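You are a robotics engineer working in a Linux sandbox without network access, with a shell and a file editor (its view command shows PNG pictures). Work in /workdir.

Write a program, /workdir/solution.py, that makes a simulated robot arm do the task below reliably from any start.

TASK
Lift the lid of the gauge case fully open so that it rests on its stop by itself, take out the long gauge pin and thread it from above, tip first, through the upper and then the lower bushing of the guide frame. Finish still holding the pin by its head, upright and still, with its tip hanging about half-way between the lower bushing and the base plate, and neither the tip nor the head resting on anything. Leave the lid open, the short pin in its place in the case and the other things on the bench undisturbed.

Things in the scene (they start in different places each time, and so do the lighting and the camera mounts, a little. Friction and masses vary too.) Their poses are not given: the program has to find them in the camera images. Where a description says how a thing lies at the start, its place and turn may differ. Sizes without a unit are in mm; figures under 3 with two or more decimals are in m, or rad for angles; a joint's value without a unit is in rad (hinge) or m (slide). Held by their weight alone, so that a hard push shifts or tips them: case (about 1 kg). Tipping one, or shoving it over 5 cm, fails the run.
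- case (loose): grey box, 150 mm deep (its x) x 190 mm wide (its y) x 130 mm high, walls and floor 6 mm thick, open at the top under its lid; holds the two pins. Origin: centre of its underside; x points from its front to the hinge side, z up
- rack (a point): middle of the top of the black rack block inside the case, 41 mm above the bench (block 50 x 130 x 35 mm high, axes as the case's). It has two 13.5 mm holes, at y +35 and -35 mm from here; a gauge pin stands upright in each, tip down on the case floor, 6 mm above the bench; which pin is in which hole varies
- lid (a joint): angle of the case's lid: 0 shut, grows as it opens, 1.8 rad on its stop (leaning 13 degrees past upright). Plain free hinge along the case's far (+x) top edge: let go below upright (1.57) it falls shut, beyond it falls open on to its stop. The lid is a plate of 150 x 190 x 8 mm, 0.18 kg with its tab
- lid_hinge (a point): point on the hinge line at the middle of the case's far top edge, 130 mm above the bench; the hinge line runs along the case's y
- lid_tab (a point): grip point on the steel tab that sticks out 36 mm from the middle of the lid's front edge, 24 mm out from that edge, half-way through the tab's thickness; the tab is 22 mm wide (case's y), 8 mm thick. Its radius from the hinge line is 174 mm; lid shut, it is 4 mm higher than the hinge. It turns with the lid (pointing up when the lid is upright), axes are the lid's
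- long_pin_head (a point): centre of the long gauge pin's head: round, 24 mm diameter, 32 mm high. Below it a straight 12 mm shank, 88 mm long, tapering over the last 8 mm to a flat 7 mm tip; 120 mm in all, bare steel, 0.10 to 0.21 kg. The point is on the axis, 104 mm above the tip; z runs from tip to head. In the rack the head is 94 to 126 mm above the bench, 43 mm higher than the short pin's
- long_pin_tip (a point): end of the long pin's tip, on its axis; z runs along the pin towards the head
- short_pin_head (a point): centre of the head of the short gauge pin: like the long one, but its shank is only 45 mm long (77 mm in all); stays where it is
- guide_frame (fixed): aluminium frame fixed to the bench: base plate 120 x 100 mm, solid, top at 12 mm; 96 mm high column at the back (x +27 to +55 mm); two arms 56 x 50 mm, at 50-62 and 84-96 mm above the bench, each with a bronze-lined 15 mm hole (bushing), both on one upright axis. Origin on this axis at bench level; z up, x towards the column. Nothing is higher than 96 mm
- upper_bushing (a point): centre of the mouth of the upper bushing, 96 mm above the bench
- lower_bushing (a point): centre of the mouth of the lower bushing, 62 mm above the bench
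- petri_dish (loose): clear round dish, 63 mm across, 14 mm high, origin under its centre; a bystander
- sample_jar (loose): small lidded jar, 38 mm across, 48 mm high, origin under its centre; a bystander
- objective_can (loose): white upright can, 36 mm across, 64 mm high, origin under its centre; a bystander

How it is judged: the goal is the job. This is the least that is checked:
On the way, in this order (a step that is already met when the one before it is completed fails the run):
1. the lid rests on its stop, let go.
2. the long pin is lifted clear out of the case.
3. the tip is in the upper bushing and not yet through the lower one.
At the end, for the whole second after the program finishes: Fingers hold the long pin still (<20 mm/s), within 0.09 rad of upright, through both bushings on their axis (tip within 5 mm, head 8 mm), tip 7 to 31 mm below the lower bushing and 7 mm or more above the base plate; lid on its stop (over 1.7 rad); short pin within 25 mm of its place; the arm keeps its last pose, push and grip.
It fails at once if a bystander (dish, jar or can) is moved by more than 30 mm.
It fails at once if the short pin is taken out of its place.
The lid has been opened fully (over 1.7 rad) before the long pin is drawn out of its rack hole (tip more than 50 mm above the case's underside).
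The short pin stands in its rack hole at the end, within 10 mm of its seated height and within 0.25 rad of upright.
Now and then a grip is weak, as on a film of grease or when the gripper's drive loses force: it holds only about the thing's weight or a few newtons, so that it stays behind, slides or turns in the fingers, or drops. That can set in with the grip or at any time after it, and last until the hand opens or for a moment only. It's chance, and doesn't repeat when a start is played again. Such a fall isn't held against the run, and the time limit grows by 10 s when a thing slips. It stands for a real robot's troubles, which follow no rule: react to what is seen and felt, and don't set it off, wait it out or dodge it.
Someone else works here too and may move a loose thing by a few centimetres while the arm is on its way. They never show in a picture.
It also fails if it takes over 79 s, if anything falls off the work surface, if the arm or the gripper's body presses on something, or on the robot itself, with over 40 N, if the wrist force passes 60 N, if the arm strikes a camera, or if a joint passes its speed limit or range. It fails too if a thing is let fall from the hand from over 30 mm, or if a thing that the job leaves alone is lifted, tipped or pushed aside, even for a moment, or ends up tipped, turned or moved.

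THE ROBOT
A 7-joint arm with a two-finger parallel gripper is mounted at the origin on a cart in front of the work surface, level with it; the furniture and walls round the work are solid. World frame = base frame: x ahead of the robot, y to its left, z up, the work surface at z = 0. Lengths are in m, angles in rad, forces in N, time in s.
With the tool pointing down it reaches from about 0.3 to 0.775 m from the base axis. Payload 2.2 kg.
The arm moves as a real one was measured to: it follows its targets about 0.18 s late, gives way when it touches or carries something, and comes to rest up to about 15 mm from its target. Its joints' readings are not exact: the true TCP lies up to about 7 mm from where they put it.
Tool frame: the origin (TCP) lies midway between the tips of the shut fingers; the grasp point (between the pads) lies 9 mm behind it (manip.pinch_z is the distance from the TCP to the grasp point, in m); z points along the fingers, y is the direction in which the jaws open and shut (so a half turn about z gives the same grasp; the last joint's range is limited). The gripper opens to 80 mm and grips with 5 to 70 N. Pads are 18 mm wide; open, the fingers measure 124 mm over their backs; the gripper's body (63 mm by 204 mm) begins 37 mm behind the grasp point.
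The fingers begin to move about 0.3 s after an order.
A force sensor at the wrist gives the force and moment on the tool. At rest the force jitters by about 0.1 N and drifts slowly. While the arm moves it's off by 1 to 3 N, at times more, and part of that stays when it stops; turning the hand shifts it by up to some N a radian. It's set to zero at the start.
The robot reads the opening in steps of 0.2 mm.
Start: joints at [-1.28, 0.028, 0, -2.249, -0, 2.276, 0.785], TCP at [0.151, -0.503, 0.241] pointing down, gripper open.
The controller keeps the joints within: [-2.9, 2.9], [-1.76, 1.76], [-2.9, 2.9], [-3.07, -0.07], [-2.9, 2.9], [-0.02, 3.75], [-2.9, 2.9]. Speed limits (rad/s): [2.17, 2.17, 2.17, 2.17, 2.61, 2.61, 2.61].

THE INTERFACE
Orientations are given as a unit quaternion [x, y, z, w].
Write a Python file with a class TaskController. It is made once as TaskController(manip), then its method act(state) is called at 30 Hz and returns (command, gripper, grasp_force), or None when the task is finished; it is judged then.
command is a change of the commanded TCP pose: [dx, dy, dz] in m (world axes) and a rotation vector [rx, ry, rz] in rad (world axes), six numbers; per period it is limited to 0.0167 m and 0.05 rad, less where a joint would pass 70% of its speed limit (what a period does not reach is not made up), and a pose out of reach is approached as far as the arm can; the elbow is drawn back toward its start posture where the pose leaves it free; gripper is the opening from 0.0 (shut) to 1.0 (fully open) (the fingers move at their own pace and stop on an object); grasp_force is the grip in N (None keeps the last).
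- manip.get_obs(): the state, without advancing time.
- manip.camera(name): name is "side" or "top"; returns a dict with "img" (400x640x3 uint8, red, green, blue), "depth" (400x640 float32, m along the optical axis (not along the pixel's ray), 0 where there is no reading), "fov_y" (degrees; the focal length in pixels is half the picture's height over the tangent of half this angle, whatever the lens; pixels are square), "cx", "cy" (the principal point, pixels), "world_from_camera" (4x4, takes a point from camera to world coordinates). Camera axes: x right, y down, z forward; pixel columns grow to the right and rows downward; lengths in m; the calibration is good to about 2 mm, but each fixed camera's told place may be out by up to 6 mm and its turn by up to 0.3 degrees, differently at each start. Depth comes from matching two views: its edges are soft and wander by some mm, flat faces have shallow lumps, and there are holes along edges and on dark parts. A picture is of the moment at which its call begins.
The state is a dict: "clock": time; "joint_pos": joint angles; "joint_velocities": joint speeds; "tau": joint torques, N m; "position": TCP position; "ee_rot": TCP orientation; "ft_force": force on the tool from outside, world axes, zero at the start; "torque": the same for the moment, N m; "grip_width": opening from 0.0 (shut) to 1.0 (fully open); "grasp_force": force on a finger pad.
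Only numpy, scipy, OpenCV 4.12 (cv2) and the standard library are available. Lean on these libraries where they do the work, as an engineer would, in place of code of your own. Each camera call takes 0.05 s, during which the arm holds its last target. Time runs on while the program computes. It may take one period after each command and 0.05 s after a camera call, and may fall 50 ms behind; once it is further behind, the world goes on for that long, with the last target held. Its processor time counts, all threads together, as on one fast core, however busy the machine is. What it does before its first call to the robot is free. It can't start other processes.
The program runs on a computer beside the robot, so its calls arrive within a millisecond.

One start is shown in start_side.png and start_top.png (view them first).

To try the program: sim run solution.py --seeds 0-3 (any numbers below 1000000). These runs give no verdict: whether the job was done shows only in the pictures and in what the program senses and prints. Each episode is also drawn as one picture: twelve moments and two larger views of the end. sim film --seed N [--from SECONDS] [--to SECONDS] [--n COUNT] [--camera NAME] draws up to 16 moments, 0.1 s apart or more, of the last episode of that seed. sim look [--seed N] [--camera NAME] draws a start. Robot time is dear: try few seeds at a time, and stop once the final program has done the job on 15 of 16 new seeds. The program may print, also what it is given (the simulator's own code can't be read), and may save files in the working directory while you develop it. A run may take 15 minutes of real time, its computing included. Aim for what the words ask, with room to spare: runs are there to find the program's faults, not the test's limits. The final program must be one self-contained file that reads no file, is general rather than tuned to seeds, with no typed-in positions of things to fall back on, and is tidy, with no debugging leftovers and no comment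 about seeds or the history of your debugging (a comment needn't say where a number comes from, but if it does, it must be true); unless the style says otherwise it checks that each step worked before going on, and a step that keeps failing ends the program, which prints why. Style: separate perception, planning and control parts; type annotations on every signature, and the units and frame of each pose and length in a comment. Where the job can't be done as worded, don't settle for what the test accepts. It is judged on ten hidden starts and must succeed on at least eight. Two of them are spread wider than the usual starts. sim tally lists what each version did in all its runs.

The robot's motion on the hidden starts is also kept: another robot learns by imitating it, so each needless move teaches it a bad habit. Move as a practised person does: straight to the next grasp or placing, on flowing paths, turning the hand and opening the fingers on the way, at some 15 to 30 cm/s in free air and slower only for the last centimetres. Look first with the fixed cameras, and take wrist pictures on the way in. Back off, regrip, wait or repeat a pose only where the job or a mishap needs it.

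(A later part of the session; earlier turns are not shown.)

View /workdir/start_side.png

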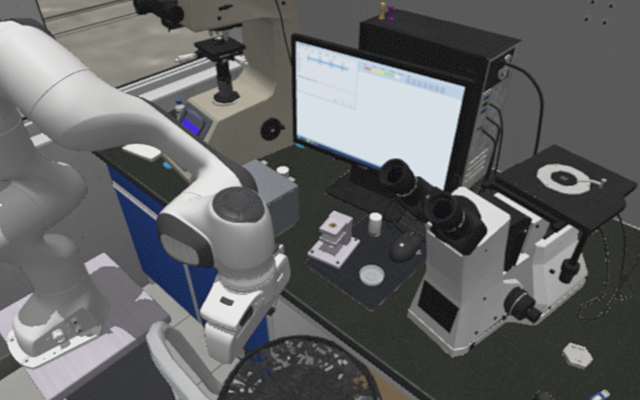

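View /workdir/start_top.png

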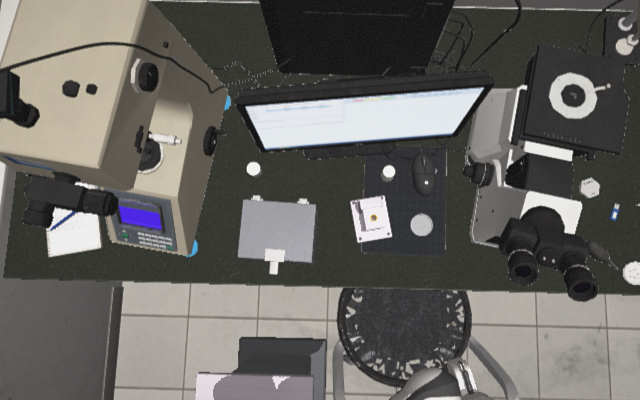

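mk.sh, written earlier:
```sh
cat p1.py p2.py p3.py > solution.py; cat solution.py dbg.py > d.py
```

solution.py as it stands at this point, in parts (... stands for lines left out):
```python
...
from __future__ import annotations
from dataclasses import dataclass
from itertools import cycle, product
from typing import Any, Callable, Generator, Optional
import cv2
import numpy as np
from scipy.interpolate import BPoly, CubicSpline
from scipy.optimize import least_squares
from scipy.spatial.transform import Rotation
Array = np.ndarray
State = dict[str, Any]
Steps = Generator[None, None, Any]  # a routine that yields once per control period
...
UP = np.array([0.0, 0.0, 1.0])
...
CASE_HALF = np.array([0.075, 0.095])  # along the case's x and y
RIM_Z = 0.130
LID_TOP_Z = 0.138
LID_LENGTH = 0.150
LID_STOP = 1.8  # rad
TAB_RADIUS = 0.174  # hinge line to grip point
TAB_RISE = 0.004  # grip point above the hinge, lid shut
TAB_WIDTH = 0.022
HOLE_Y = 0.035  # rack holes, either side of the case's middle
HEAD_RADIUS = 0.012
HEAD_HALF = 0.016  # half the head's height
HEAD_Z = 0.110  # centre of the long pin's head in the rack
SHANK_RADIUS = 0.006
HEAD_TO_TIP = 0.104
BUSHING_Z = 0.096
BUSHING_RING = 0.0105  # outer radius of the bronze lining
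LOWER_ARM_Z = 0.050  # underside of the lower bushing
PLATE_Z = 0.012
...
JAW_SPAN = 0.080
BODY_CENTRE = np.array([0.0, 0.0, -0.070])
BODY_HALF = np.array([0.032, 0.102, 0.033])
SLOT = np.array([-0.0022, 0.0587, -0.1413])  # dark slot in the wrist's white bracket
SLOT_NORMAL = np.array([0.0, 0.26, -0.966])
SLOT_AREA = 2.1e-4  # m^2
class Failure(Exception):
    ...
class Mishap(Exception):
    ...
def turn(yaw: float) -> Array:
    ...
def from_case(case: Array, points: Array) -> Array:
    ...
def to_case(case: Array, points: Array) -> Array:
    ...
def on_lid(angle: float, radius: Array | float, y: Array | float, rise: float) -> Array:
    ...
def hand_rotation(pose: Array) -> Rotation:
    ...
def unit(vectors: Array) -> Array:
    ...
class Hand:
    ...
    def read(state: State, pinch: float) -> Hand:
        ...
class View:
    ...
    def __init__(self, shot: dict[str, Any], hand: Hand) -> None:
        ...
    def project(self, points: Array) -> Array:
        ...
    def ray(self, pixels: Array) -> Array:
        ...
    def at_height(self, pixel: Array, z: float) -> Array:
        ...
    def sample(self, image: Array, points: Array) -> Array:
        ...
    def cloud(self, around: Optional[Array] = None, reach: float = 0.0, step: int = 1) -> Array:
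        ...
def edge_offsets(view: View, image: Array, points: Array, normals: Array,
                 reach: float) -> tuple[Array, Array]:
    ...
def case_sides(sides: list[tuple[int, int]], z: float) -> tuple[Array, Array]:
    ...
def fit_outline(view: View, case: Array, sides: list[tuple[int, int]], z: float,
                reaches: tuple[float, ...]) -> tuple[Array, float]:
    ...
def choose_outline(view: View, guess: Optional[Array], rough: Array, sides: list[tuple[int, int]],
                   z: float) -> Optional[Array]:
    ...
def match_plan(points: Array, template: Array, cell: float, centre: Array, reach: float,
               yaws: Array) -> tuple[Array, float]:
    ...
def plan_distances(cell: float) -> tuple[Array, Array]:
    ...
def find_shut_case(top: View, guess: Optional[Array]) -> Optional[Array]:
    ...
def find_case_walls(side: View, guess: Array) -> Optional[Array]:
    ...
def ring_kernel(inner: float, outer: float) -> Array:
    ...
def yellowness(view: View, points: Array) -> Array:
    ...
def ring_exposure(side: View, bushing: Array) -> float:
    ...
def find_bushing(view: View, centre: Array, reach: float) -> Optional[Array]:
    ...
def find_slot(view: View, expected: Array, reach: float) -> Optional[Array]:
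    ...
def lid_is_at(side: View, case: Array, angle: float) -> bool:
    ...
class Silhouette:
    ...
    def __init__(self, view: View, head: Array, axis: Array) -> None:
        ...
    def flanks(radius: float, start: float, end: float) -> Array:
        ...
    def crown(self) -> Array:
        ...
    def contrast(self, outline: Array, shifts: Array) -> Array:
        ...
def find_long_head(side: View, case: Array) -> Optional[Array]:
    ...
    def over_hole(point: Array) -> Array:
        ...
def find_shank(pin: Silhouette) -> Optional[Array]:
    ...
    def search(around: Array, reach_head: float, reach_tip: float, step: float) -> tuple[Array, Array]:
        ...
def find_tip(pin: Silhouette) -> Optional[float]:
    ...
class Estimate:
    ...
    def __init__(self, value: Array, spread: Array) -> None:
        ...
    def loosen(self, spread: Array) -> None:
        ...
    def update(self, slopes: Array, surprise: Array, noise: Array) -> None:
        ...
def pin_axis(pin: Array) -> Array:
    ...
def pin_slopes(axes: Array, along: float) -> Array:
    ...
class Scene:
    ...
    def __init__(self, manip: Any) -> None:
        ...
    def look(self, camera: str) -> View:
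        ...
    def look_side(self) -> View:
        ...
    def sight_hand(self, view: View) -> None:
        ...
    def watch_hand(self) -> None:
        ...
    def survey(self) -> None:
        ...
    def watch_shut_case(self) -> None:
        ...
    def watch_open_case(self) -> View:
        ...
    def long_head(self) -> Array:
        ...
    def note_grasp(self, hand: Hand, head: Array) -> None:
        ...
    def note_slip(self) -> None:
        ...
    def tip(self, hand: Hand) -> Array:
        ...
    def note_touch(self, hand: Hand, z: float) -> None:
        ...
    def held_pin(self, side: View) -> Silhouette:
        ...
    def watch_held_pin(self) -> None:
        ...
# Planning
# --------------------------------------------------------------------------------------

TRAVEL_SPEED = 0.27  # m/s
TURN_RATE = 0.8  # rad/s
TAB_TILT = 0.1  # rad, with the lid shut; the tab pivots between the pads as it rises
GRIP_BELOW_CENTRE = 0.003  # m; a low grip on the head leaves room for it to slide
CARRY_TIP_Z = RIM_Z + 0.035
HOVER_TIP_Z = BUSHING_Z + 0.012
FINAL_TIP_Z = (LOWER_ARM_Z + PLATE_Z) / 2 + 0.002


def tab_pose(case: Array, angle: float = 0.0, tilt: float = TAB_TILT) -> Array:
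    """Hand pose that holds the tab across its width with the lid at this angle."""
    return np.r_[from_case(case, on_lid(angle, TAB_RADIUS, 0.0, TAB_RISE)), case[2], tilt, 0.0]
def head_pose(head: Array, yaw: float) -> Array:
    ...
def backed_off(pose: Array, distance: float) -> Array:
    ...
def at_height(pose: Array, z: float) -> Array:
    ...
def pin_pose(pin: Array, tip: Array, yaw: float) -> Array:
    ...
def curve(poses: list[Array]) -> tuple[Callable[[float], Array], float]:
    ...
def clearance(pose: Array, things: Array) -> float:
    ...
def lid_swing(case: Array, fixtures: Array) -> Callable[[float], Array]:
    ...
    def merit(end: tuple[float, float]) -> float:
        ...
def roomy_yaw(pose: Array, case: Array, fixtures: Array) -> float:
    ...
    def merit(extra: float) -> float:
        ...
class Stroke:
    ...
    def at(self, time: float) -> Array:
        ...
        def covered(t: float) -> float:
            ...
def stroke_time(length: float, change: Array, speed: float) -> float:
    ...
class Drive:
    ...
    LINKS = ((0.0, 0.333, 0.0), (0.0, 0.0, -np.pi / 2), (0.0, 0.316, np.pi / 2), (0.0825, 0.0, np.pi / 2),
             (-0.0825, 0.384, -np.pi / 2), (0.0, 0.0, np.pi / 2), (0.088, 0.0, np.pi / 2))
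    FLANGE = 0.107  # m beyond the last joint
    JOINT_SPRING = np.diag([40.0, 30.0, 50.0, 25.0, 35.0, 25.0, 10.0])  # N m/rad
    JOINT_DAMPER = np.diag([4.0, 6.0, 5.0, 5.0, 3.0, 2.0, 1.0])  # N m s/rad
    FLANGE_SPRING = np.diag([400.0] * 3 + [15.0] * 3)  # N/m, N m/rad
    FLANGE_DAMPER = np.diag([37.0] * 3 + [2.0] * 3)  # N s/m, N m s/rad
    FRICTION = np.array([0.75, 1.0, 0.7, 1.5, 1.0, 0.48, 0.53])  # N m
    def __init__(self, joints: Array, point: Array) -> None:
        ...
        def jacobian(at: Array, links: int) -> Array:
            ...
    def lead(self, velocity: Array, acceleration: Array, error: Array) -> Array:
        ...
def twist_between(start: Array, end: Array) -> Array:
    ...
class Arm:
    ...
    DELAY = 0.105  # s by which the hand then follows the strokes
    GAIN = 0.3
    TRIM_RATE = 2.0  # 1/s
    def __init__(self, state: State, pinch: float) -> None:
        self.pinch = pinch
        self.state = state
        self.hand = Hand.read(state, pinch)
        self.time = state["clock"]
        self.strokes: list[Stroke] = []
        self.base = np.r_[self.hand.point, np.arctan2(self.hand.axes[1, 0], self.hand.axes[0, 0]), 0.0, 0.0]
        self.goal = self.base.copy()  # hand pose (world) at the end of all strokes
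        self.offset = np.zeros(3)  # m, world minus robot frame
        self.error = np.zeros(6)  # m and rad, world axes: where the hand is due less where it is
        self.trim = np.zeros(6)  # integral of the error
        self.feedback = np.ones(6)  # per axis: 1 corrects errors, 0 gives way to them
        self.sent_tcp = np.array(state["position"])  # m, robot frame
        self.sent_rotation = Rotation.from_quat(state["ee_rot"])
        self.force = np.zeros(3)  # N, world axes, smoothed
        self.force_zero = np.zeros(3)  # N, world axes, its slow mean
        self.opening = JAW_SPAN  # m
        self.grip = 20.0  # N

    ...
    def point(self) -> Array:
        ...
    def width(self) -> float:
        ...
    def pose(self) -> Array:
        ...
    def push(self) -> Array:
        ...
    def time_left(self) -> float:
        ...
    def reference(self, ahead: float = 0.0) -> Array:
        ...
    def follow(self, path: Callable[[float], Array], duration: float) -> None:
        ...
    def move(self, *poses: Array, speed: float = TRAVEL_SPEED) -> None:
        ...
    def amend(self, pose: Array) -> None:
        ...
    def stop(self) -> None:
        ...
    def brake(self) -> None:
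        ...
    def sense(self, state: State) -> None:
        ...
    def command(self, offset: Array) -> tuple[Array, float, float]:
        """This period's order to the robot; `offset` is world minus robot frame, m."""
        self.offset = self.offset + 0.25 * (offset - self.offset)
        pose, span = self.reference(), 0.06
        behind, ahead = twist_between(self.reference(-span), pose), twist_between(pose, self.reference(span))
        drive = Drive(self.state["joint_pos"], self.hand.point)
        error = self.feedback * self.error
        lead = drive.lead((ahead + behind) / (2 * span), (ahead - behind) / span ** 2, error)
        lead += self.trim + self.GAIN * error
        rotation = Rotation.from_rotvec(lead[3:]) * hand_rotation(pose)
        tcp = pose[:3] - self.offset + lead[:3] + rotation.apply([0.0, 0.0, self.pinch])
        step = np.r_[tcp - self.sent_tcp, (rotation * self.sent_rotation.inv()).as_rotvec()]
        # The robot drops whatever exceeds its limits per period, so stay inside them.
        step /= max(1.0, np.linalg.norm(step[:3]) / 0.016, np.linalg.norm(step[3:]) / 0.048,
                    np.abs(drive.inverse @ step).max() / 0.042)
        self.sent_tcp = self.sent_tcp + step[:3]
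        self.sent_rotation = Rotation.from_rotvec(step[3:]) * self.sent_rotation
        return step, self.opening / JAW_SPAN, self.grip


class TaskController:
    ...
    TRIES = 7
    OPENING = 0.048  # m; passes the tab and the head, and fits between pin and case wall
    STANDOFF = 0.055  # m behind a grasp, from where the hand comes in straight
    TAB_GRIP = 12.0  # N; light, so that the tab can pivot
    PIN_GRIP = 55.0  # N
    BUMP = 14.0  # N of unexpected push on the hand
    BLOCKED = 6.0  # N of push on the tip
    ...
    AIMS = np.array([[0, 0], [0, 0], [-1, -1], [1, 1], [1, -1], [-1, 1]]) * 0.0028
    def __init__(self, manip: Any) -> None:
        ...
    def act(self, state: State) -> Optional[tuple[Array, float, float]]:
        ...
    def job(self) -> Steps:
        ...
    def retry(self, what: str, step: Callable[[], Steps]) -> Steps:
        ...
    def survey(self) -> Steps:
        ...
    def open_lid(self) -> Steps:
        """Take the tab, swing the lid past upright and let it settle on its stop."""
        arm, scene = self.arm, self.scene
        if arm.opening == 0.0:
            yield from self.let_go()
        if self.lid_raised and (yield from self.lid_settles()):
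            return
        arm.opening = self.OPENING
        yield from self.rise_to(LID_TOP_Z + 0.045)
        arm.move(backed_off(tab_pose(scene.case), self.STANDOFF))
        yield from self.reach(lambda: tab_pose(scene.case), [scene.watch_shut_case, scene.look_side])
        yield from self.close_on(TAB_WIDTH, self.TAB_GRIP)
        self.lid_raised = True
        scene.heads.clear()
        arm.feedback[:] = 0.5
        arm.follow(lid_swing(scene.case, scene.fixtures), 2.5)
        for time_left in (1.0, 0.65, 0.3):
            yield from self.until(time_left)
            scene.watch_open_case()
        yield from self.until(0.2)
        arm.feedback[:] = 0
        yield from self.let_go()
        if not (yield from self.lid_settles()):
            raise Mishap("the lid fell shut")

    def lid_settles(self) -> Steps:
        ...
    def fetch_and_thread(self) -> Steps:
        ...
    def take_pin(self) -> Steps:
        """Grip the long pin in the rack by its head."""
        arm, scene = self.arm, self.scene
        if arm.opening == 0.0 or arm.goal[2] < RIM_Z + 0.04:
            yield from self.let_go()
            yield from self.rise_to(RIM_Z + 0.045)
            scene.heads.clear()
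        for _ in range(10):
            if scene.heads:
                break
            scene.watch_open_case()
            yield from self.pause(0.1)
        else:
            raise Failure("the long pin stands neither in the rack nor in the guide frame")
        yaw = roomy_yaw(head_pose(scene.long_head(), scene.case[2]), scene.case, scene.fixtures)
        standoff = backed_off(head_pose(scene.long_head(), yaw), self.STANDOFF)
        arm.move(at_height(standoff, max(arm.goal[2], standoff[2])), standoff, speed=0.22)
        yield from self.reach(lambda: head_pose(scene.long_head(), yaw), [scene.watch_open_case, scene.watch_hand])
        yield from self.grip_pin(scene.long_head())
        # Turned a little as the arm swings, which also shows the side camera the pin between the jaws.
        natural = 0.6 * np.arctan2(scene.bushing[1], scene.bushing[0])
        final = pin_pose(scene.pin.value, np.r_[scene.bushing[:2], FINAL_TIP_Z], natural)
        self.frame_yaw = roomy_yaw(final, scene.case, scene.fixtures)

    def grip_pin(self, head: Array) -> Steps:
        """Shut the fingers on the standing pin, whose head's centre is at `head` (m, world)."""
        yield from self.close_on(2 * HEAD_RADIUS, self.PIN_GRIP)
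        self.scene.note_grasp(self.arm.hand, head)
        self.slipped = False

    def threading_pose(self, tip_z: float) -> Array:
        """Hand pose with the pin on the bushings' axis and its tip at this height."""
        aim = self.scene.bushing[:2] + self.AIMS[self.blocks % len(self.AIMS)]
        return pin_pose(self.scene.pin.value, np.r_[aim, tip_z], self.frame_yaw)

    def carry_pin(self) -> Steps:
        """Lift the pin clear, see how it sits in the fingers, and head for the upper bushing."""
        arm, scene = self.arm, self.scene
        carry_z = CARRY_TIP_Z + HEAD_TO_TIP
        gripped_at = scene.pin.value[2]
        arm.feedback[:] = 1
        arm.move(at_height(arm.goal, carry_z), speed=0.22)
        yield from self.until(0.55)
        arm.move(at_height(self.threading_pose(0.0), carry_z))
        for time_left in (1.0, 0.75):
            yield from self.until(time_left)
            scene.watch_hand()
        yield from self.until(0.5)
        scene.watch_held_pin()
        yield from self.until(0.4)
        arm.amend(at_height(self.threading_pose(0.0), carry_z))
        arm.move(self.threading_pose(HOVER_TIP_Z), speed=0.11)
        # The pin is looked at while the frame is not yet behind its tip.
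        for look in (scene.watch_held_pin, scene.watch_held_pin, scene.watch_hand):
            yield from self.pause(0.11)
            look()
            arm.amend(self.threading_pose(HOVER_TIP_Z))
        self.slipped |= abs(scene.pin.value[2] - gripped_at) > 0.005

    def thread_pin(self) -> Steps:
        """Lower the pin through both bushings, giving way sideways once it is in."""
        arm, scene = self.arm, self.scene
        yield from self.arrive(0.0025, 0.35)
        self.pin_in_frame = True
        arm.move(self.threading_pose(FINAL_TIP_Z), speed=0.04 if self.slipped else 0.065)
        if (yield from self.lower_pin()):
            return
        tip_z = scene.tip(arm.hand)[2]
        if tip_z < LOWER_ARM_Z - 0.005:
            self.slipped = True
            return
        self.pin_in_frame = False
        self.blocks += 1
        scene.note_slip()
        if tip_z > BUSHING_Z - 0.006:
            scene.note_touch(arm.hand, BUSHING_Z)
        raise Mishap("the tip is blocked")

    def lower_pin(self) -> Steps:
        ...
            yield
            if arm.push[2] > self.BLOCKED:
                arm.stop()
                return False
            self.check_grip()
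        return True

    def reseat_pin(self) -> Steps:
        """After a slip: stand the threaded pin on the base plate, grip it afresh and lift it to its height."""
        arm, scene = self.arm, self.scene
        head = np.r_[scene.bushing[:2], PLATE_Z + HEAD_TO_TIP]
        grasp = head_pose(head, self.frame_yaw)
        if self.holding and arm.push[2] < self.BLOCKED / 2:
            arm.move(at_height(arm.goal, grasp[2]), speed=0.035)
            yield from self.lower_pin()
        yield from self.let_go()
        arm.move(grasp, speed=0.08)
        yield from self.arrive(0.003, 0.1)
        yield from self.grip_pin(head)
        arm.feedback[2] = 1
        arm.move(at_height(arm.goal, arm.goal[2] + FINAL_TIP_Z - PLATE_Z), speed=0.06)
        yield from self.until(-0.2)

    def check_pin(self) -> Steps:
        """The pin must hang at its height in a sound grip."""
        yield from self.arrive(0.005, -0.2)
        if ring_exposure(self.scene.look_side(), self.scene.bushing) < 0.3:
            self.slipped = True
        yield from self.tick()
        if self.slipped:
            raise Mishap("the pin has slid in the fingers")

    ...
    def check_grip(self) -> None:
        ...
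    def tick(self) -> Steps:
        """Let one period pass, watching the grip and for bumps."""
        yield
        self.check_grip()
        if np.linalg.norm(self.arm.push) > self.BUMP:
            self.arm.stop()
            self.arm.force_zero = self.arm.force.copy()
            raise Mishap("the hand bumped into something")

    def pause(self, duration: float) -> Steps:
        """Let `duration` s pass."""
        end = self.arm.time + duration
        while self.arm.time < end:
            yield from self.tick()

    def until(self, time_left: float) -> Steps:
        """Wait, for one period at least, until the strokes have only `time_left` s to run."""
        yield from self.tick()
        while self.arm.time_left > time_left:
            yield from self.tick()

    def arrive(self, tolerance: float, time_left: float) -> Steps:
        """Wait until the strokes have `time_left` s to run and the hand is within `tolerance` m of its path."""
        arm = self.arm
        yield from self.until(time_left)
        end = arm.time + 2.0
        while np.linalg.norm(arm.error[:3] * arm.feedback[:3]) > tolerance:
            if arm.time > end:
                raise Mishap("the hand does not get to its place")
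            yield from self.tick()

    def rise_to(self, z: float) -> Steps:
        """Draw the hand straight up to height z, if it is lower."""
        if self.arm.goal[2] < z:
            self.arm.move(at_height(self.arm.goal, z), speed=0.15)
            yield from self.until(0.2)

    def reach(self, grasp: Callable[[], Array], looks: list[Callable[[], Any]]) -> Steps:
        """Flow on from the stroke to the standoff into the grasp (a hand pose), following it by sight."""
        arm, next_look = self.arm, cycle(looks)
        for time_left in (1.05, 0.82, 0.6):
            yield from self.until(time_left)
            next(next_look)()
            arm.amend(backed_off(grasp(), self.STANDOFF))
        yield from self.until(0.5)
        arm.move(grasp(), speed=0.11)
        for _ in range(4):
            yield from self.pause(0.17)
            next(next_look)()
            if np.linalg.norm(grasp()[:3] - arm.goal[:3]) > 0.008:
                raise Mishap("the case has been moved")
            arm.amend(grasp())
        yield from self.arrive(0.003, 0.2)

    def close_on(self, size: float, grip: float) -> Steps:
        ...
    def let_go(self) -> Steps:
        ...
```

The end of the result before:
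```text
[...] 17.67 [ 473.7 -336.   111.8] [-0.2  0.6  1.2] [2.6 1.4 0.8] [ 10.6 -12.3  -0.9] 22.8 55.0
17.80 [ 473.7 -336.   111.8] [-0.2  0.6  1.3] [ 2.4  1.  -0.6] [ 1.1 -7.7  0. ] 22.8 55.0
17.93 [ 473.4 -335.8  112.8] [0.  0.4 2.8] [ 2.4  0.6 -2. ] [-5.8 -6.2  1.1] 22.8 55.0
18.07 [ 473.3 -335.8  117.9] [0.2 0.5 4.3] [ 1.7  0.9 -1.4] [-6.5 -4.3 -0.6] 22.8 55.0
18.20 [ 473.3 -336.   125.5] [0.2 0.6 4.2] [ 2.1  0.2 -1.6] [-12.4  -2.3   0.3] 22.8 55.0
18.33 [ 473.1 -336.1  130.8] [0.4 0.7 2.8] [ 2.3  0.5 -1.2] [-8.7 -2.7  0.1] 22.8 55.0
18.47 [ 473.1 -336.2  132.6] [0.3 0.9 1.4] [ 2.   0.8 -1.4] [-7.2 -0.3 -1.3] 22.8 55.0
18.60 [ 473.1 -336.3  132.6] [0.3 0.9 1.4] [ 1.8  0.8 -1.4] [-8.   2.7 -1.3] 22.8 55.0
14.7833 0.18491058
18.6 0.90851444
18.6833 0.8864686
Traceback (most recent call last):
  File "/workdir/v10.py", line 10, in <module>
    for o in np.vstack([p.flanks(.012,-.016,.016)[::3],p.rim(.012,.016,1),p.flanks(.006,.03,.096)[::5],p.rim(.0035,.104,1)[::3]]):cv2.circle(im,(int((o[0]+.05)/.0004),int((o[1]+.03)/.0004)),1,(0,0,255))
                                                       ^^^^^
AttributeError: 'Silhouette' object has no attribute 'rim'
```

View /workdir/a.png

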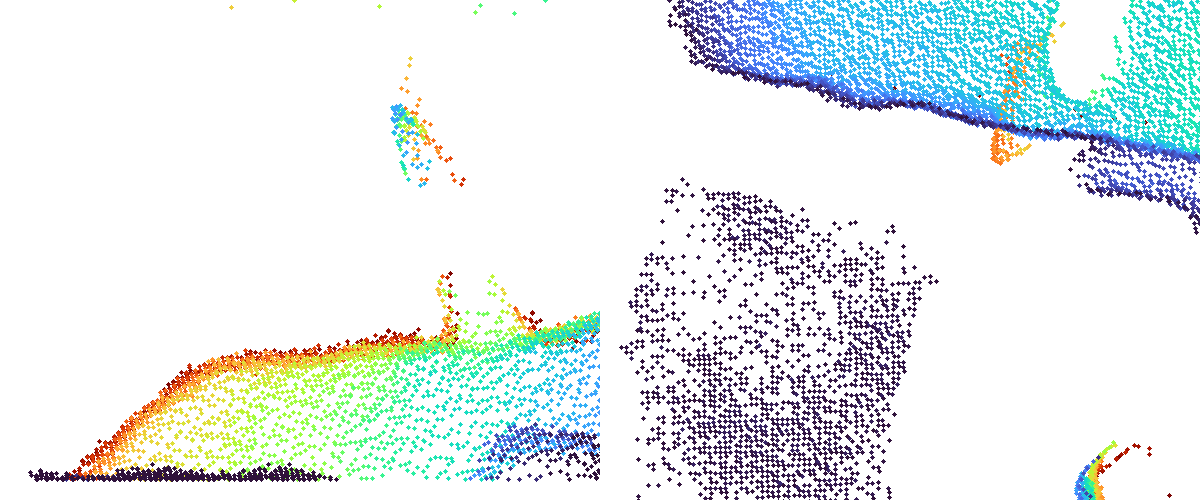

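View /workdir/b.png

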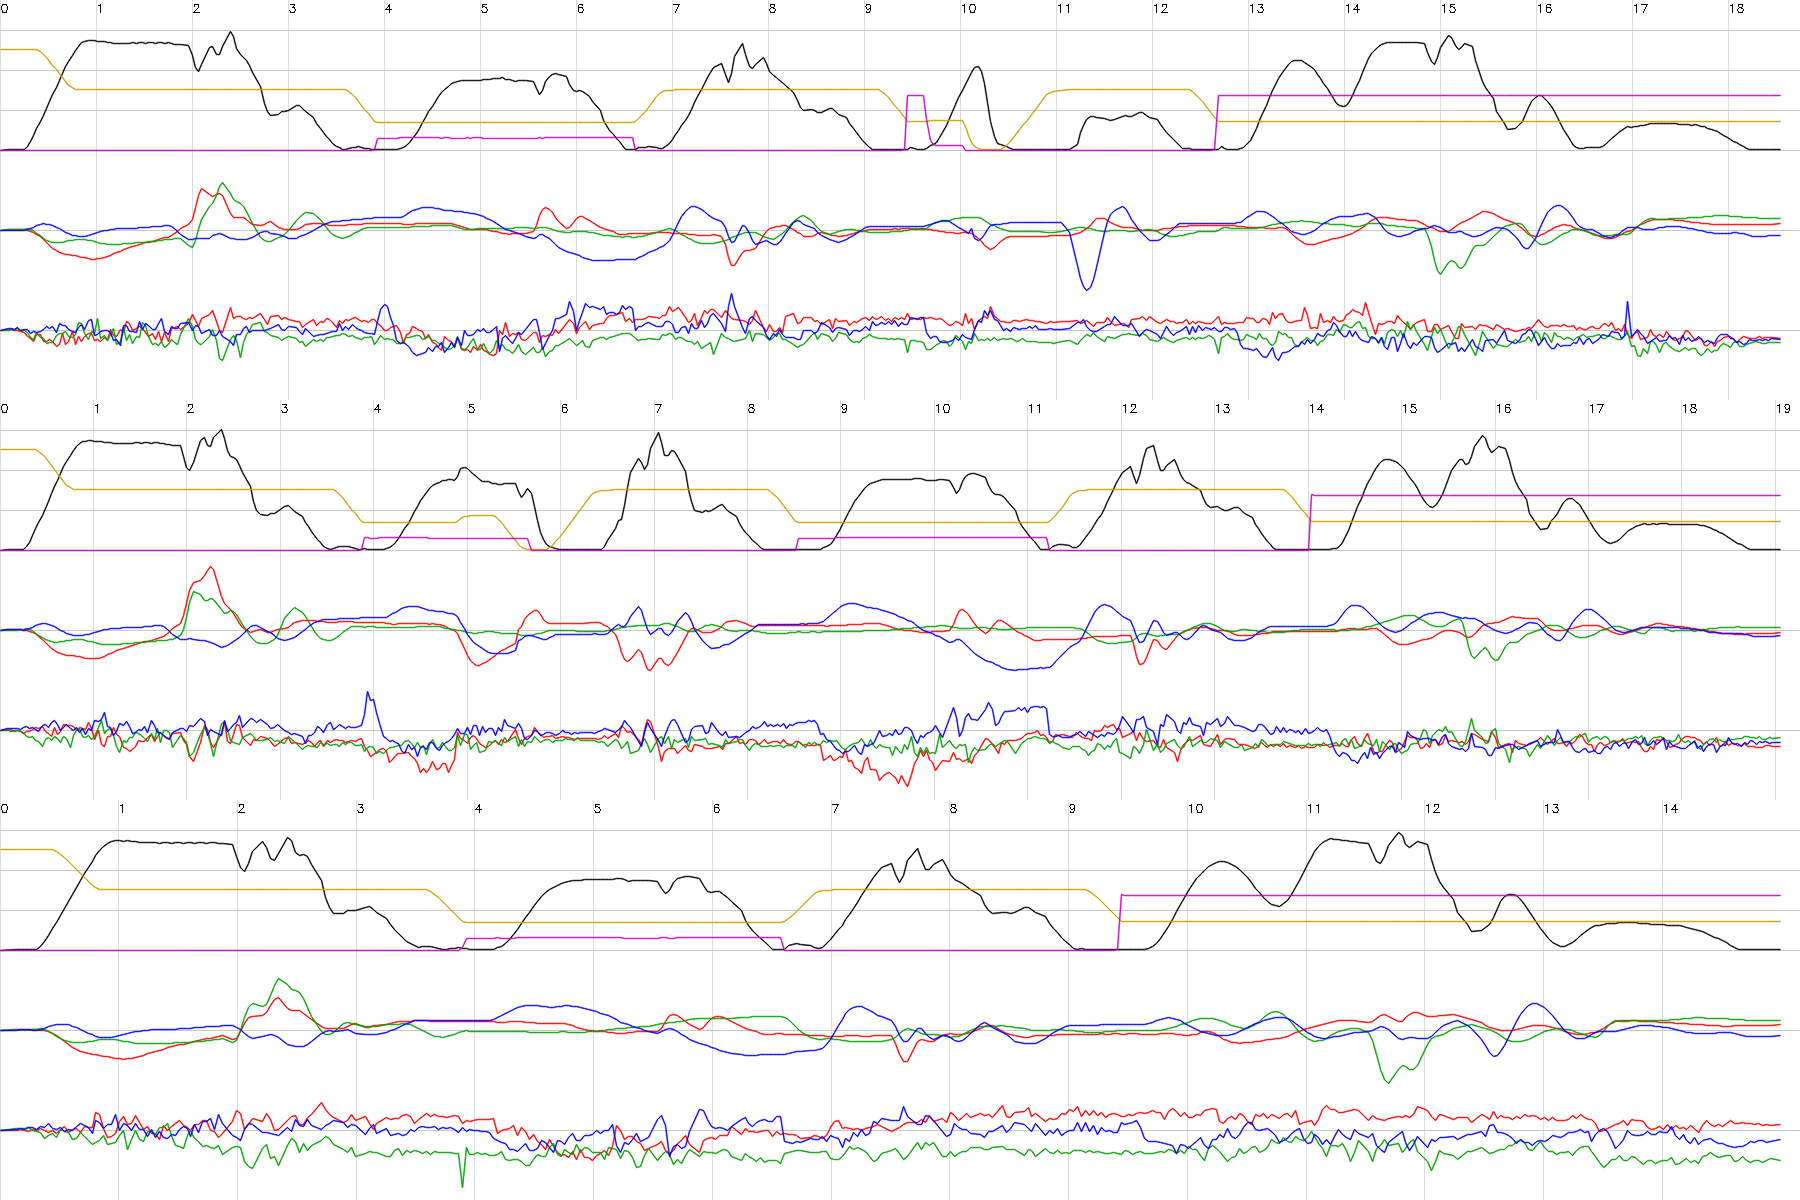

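```bash
cd /workdir; python3 - <<'E'
s=open('solution.py').read()
def rep(a,b):
    global s
    assert s.count(a)==1,(s.count(a),a)
    s=s.replace(a,b)
def cut(a,b,new):
    global s
    i=s.index(a);j=s.index(b,i);s=s[:i]+new+s[j:]
rep('HOLE_Y =','RACK_Z = 0.041\nHOLE_Y =')
rep('HOVER_TIP_Z = BUSHING_Z + 0.012','HOVER_TIP_Z = BUSHING_Z + 0.009')
rep('''        self.opening = JAW_SPAN  # m
''','''        self.early = 0.0  # s by which orders run ahead of the strokes
        self.opening = JAW_SPAN  # m
''')
rep('''        pose, span = self.reference(), 0.06
        behind, ahead = twist_between(self.reference(-span), pose), twist_between(pose, self.reference(span))
''','''        span = 0.06
        before, pose, after = (self.reference(self.early + t) for t in (-span, 0.0, span))
        behind, ahead = twist_between(before, pose), twist_between(pose, after)
''')
rep('''        for time_left in (1.0, 0.65, 0.3):
            yield from self.until(time_left)
            scene.watch_open_case()
''','''        for time_left in (1.05, 0.7, 0.35):
            yield from self.until(time_left)
            yield from self.glance(scene.watch_open_case)
''')
rep('''            yield from self.let_go()
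            yield from self.rise_to(RIM_Z + 0.045)
''','''            yield from self.withdraw(RIM_Z + 0.045)
''')
cut('        yield from self.grip_pin(scene.long_head())','    def grip_pin','''        yield from self.grip_pin(scene.long_head())
        # Turned a little as the arm swings, which also shows the side camera the pin between the jaws.
        natural = 0.6 * np.arctan2(scene.bushing[1], scene.bushing[0])
        final = pin_pose(scene.pin.value, np.r_[scene.bushing[:2], FINAL_TIP_Z], natural)
        self.frame_yaw = roomy_yaw(final, scene.case, scene.fixtures)
        for _ in range(3):
            arm.feedback[:] = 1
            arm.move(at_height(arm.goal, CARRY_Z), speed=0.22)
            while not self.slipped and arm.time_left > 0.6 and scene.tip(arm.hand)[2] < RACK_Z:
                yield from self.tick()
            if not self.slipped:
                return
            print(f"At {arm.time:.1f} s: the grip is weak, gripping again")
            arm.brake()
            yield from self.regrip(scene.long_head(), yaw)

''')
rep('"""Grip the long pin in the rack by its head."""','"""Grip the long pin by its head and draw it out of the rack."""')
rep('CARRY_TIP_Z = RIM_Z + 0.035','CARRY_Z = RIM_Z + 0.035 + HEAD_TO_TIP  # of the grasp point; even a slid pin clears the case')
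cut('        carry_z = CARRY','        self.slipped |=','''        gripped_at = scene.pin.value[2]
        arm.feedback[:] = 1
        if arm.goal[2] < CARRY_Z - 0.001:
            arm.move(at_height(arm.goal, CARRY_Z), speed=0.22)
        yield from self.until(0.55)
        arm.move(at_height(self.threading_pose(0.0), CARRY_Z))
        for time_left, look in ((1.1, scene.watch_hand), (0.85, scene.watch_hand), (0.62, scene.watch_held_pin)):
            yield from self.until(time_left)
            yield from self.glance(look)
        arm.amend(at_height(self.threading_pose(0.0), CARRY_Z))
        arm.move(self.threading_pose(HOVER_TIP_Z), speed=0.11)
        # The pin is looked at while the frame is not yet behind its tip.
        for look in (scene.watch_held_pin, scene.watch_held_pin, scene.watch_hand):
            yield from self.pause(0.11)
            yield from self.glance(look)
            arm.amend(self.threading_pose(HOVER_TIP_Z))
''')
rep('self.arrive(0.0025, 0.35)','self.arrive(0.0025, 0.45)')
cut('    def reseat_pin','    def check_pin','''    def regrip(self, head: Array, yaw: float) -> Steps:
        """Stand the pin in its hole, where its head's centre is at `head` (m, world), and grip it afresh."""
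        arm, grasp = self.arm, head_pose(head, yaw)
        if self.holding:
            if arm.push[2] < self.BLOCKED / 2:
                arm.move(at_height(arm.goal, grasp[2]), speed=0.05)
                yield from self.lower_pin()
            yield from self.let_go()
        else:
            above = backed_off(grasp, 0.045)
            yield from self.withdraw(above[2])
            arm.move(above)
            yield from self.arrive(0.003, 0.15)
        arm.move(grasp, speed=0.08)
        yield from self.arrive(0.003, 0.15)
        yield from self.grip_pin(head)

    def reseat_pin(self) -> Steps:
        """After a slip: grip the threaded pin afresh on the base plate and lift it to its height."""
        arm = self.arm
        yield from self.regrip(np.r_[self.scene.bushing[:2], PLATE_Z + HEAD_TO_TIP], self.frame_yaw)
        arm.feedback[2] = 1
        arm.move(at_height(arm.goal, arm.goal[2] + FINAL_TIP_Z - PLATE_Z), speed=0.06)

''')
rep('''        yield from self.arrive(0.005, -0.2)
''','''        yield from self.arrive(0.005, -0.2)
        if abs(self.scene.tip(self.arm.hand)[2] - FINAL_TIP_Z) > 0.006:
            self.slipped = True
''')
rep('bushing) < 0.3:','bushing) < 0.5:')
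rep('''    def arrive(''','''    def glance(self, look: Callable[[], Any]) -> Steps:
        """Take a picture on the move; the order before it runs early, as it is held for longer."""
        self.arm.early = 0.025
        yield
        self.arm.early = 0.0
        self.check_grip()
        look()

    def arrive(''')
rep('''    def reach(''','''    def withdraw(self, z: float) -> Steps:
        """Lift the empty hand to height z and open it; rising first takes the fingers off the pin."""
        self.arm.opening, self.arm.feedback[:] = self.OPENING, 1
        self.arm.force_zero = self.arm.force.copy()
        yield from self.rise_to(z)
        yield from self.let_go()

    def reach(''')
rep('''(1.05, 0.82, 0.6):
            yield from self.until(time_left)
            next(next_look)()''','''(1.1, 0.87, 0.64):
            yield from self.until(time_left)
            yield from self.glance(next(next_look))''')
rep('''            yield from self.pause(0.17)
            next(next_look)()''','''            yield from self.pause(0.13)
            yield from self.glance(next(next_look))''')
rep('''        self.arm.force_zero = self.arm.force.copy()
        yield from self.rise_to(z)''','''        yield from self.rise_to(z)''')
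rep('''            self.arm.stop()
            self.arm.force_zero = self.arm.force.copy()
            raise Mishap("the hand bumped''','''            yield from self.recoil()
            raise Mishap("the hand bumped''')
rep('''    def pause(''','''    def recoil(self) -> Steps:
        """Stop and give way to a push."""
        arm = self.arm
        arm.stop()
        arm.trim[:] = 0
        arm.move(arm.goal + np.r_[0.01 * unit(arm.push), np.zeros(3)], speed=0.06)
        while arm.time_left > -0.1:
            yield
        arm.force_zero = arm.force.copy()

    def pause(''')
open('solution.py','w').write(s)
E
sh mk.sh; mk(){ (cat d.py inj.py; echo "$2") > $1; }
mk f3.py 'DUR,WID,MASK=.5,.027,0;COND=lambda s,a:s.pin_in_frame and a.point[2]<.2'
cat d.py > f4.py; cat >> f4.py <<'E'

_D=TaskController
class TaskController(_D):
    k=0
    def act(s,st):
        if s.k==0 and s.holding==.024 and s.arm.point[2]>.112: s.k=st['clock'];print('INJECT weak reading')
        if s.k and st['clock']<s.k+.3: st=dict(st,grasp_force=5.)
        if s.pin_in_frame and s.blocks==0 and not getattr(s,'q',0): pass
        if s.holding==.024 and s.arm.point[1]<-.12 and not getattr(s,'q',0) and s.k and s.arm.point[2]>.26:
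            s.q=1; s.scene.pin.value=s.scene.pin.value+[0,0,-.005,0,-.07]; print('INJECT hidden slip')
        return super().act(st)
E
(sim run f3.py --seeds 18;sim run f4.py --seeds 19; sim run d.py --seeds 20-27) 2>&1 | grep -v -e drawn -e printed| cut -c1-220
```

```text
seed 18: ran (18.9 s, 0.15 s of it while the program computed)
  peaks (forces smoothed over 0.04 s; joint_speed as a share of its limit): {'wrist_N': 6.91, 'joint_speed': 0.36}
    INJECT 12.8167
    WEAK 13.15 1.940278395963908 0.024248447204968944
    At 13.8 s, threading the long pin: it slipped out of the fingers
    END tip [-0.3  0.2 30. ] pin [-0.1  0.  -2.1  0.5  0. ] ring 0.92 yaw -0.32 grip 53.817700744966714 z 132.7
    case [ 585.2  -17.9 -178.1] [ 584.5  -15.1 -174.8] bush [ 568.5 -337. ] head [-19.9 -35. ] tilt 0.55
    /workdir/data/r_3738_2298.gz t=17.4
1 run
seed 19: ran (20.8 s, 0.18 s of it while the program computed)
  peaks (forces smoothed over 0.04 s; joint_speed as a share of its limit): {'wrist_N': 7.38, 'joint_speed': 0.36}
    INJECT weak reading
    At 9.4 s: the grip is weak, gripping again
    WEAK 9.3833 5.0 0.02279354037267081
    INJECT hidden slip
    At 15.9 s, threading the long pin: the tip is blocked
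    END tip [ 1.   1.4 33.9] pin [ -3.    0.2  -2.5  28.1 -34.7] ring 1.12 yaw 0.06 grip 54.74066792987287 z 135.1
    case [ 538.6 -166.7 -174.1] [ 541.7 -166.  -170.5] bush [555.5  52.6] head [-19.4 -35. ] tilt 0.55
    /workdir/data/r_3844_2270.gz t=19.3
1 run
seed 20: ran (15.81 s, 0.26 s of it while the program computed)
  peaks (forces smoothed over 0.04 s; joint_speed as a share of its limit): {'wrist_N': 4.53, 'joint_speed': 0.39}
    END tip [-0.  -0.6 33.6] pin [ 0.  -0.7 -3.9 11.6 -3.5] ring 0.96 yaw -0.12 grip 54.94449687190354 z 133.9
    case [ 547.6  -15.9 -102.7] [ 549.1  -18.2 -100. ] bush [ 632.8 -248.3] head [-21.4 -35. ] tilt 0.55
    /workdir/data/r_4094_2112.gz t=14.2
seed 21: ran (26.54 s, 0.54 s of it while the program computed)
  peaks (forces smoothed over 0.04 s; joint_speed as a share of its limit): {'wrist_N': 8.88, 'joint_speed': 0.37}
    At 12.8 s, threading the long pin: the tip is blocked
    At 14.6 s, threading the long pin: the tip is blocked
    At 16.6 s, threading the long pin: the tip is blocked
    At 18.6 s, threading the long pin: the tip is blocked
    At 20.6 s, threading the long pin: the tip is blocked
    At 22.7 s, threading the long pin: the tip is blocked
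    At 24.7 s, threading the long pin: the tip is blocked
    Stopped: threading the long pin failed 7 times
    END tip [ 2.3 -1.1 96. ] pin [ -7.5  -0.4  -1.5 -64.2  -1.3] ring -0.00 yaw -0.24 grip 54.918435255420945 z 199.0
    case [ 590.6   -0.3 -167.1] [ 591.8   -0.3 -172.9] bush [ 490.2 -206.1] head [-18.6  35. ] tilt 0.55
    /workdir/data/r_4019_2286.gz t=24.7
seed 22: ran (15.68 s, 0.4 s of it while the program computed)
  peaks (forces smoothed over 0.04 s; joint_speed as a share of its limit): {'wrist_N': 3.45, 'joint_speed': 0.37}
    END tip [-0.1 -1.8 33.6] pin [-0.6 -0.8 -4.4 -2.  -5.6] ring 1.03 yaw 0.12 grip 54.952199114486575 z 133.4
    case [ 569.2 -108.2 -110.6] [ 569.8 -108.7 -110.9] bush [ 590.4 -299.1] head [-18.5  35. ] tilt 0.55
    /workdir/data/r_4053_2254.gz t=14.1
seed 23: ran (15.49 s, 0.38 s of it while the program computed)
  peaks (forces smoothed over 0.04 s; joint_speed as a share of its limit): {'wrist_N': 4.42, 'joint_speed': 0.36}
    END tip [-0.8 -0.6 33.7] pin [ 0.4 -0.8 -4.2  2.4 -5.4] ring 1.24 yaw -0.29 grip 54.937089700347876 z 133.6
    case [ 541.5  -73.7 -160.4] [ 541.   -74.6 -166.7] bush [ 525.9 -279. ] head [-21.4 -35. ] tilt 0.55
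    /workdir/data/r_3862_2171.gz t=13.8
seed 24: ran (15.52 s, 0.3 s of it while the program computed)
  peaks (forces smoothed over 0.04 s; joint_speed as a share of its limit): {'wrist_N': 3.61, 'joint_speed': 0.36}
    END tip [ 0.1  0.6 33.6] pin [-0.9 -0.3 -2.9  5.2 -1.1] ring 1.30 yaw -0.37 grip 54.437180752445045 z 134.8
    case [558.5 -95.9   9.7] [559.3 -95.3  21.1] bush [ 469.3 -329.8] head [-19. -35.] tilt 0.55
    /workdir/data/r_4014_2176.gz t=14.0
seed 25: ran (15.85 s, 0.2 s of it while the program computed)
  peaks (forces smoothed over 0.04 s; joint_speed as a share of its limit): {'wrist_N': 3.54, 'joint_speed': 0.37}
    END tip [ 1.1  1.4 32.9] pin [-0.8 -0.7 -3.7  9.3 -3.1] ring 1.30 yaw -0.31 grip 54.79191122576594 z 133.9
    case [569.  -50.2 -52.8] [571.3 -49.6 -61.5] bush [ 560.2 -312.7] head [-19.9  35. ] tilt 0.55
    /workdir/data/r_3847_2062.gz t=14.4
seed 26: ran (15.97 s, 0.25 s of it while the program computed)
  peaks (forces smoothed over 0.04 s; joint_speed as a share of its limit): {'wrist_N': 3.35, 'joint_speed': 0.37}
    END tip [ 0.9  0.8 33. ] pin [ 2.5 -0.7 -4.2 -0.4 -5.9] ring 1.05 yaw -0.34 grip 54.854176069152345 z 133.4
    case [537.8 -18.9  82.1] [536.6 -18.8  82.2] bush [ 560.9 -351.8] head [-21.2 -35. ] tilt 0.55
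    /workdir/data/r_3818_2401.gz t=14.4
seed 27: ran (21.42 s, 0.41 s of it while the program computed)
  peaks (forces smoothed over 0.04 s; joint_speed as a share of its limit): {'wrist_N': 9.19, 'joint_speed': 0.38}
    At 12.6 s, threading the long pin: the tip is blocked
    At 14.5 s, threading the long pin: the tip is blocked
    At 16.4 s, threading the long pin: the tip is blocked
    END tip [ 2.5  2.7 33.6] pin [ -2.2  -0.1  -3.4 -12.1  -0.7] ring 1.06 yaw -0.27 grip 52.97295871030656 z 134.3
    case [ 573.3  -31.6 -106.3] [ 576.3  -26.4 -107.6] bush [ 497.1 -236.5] head [-16. -35.] tilt 0.55
    /workdir/data/r_3913_2207.gz t=19.7
8 run
```

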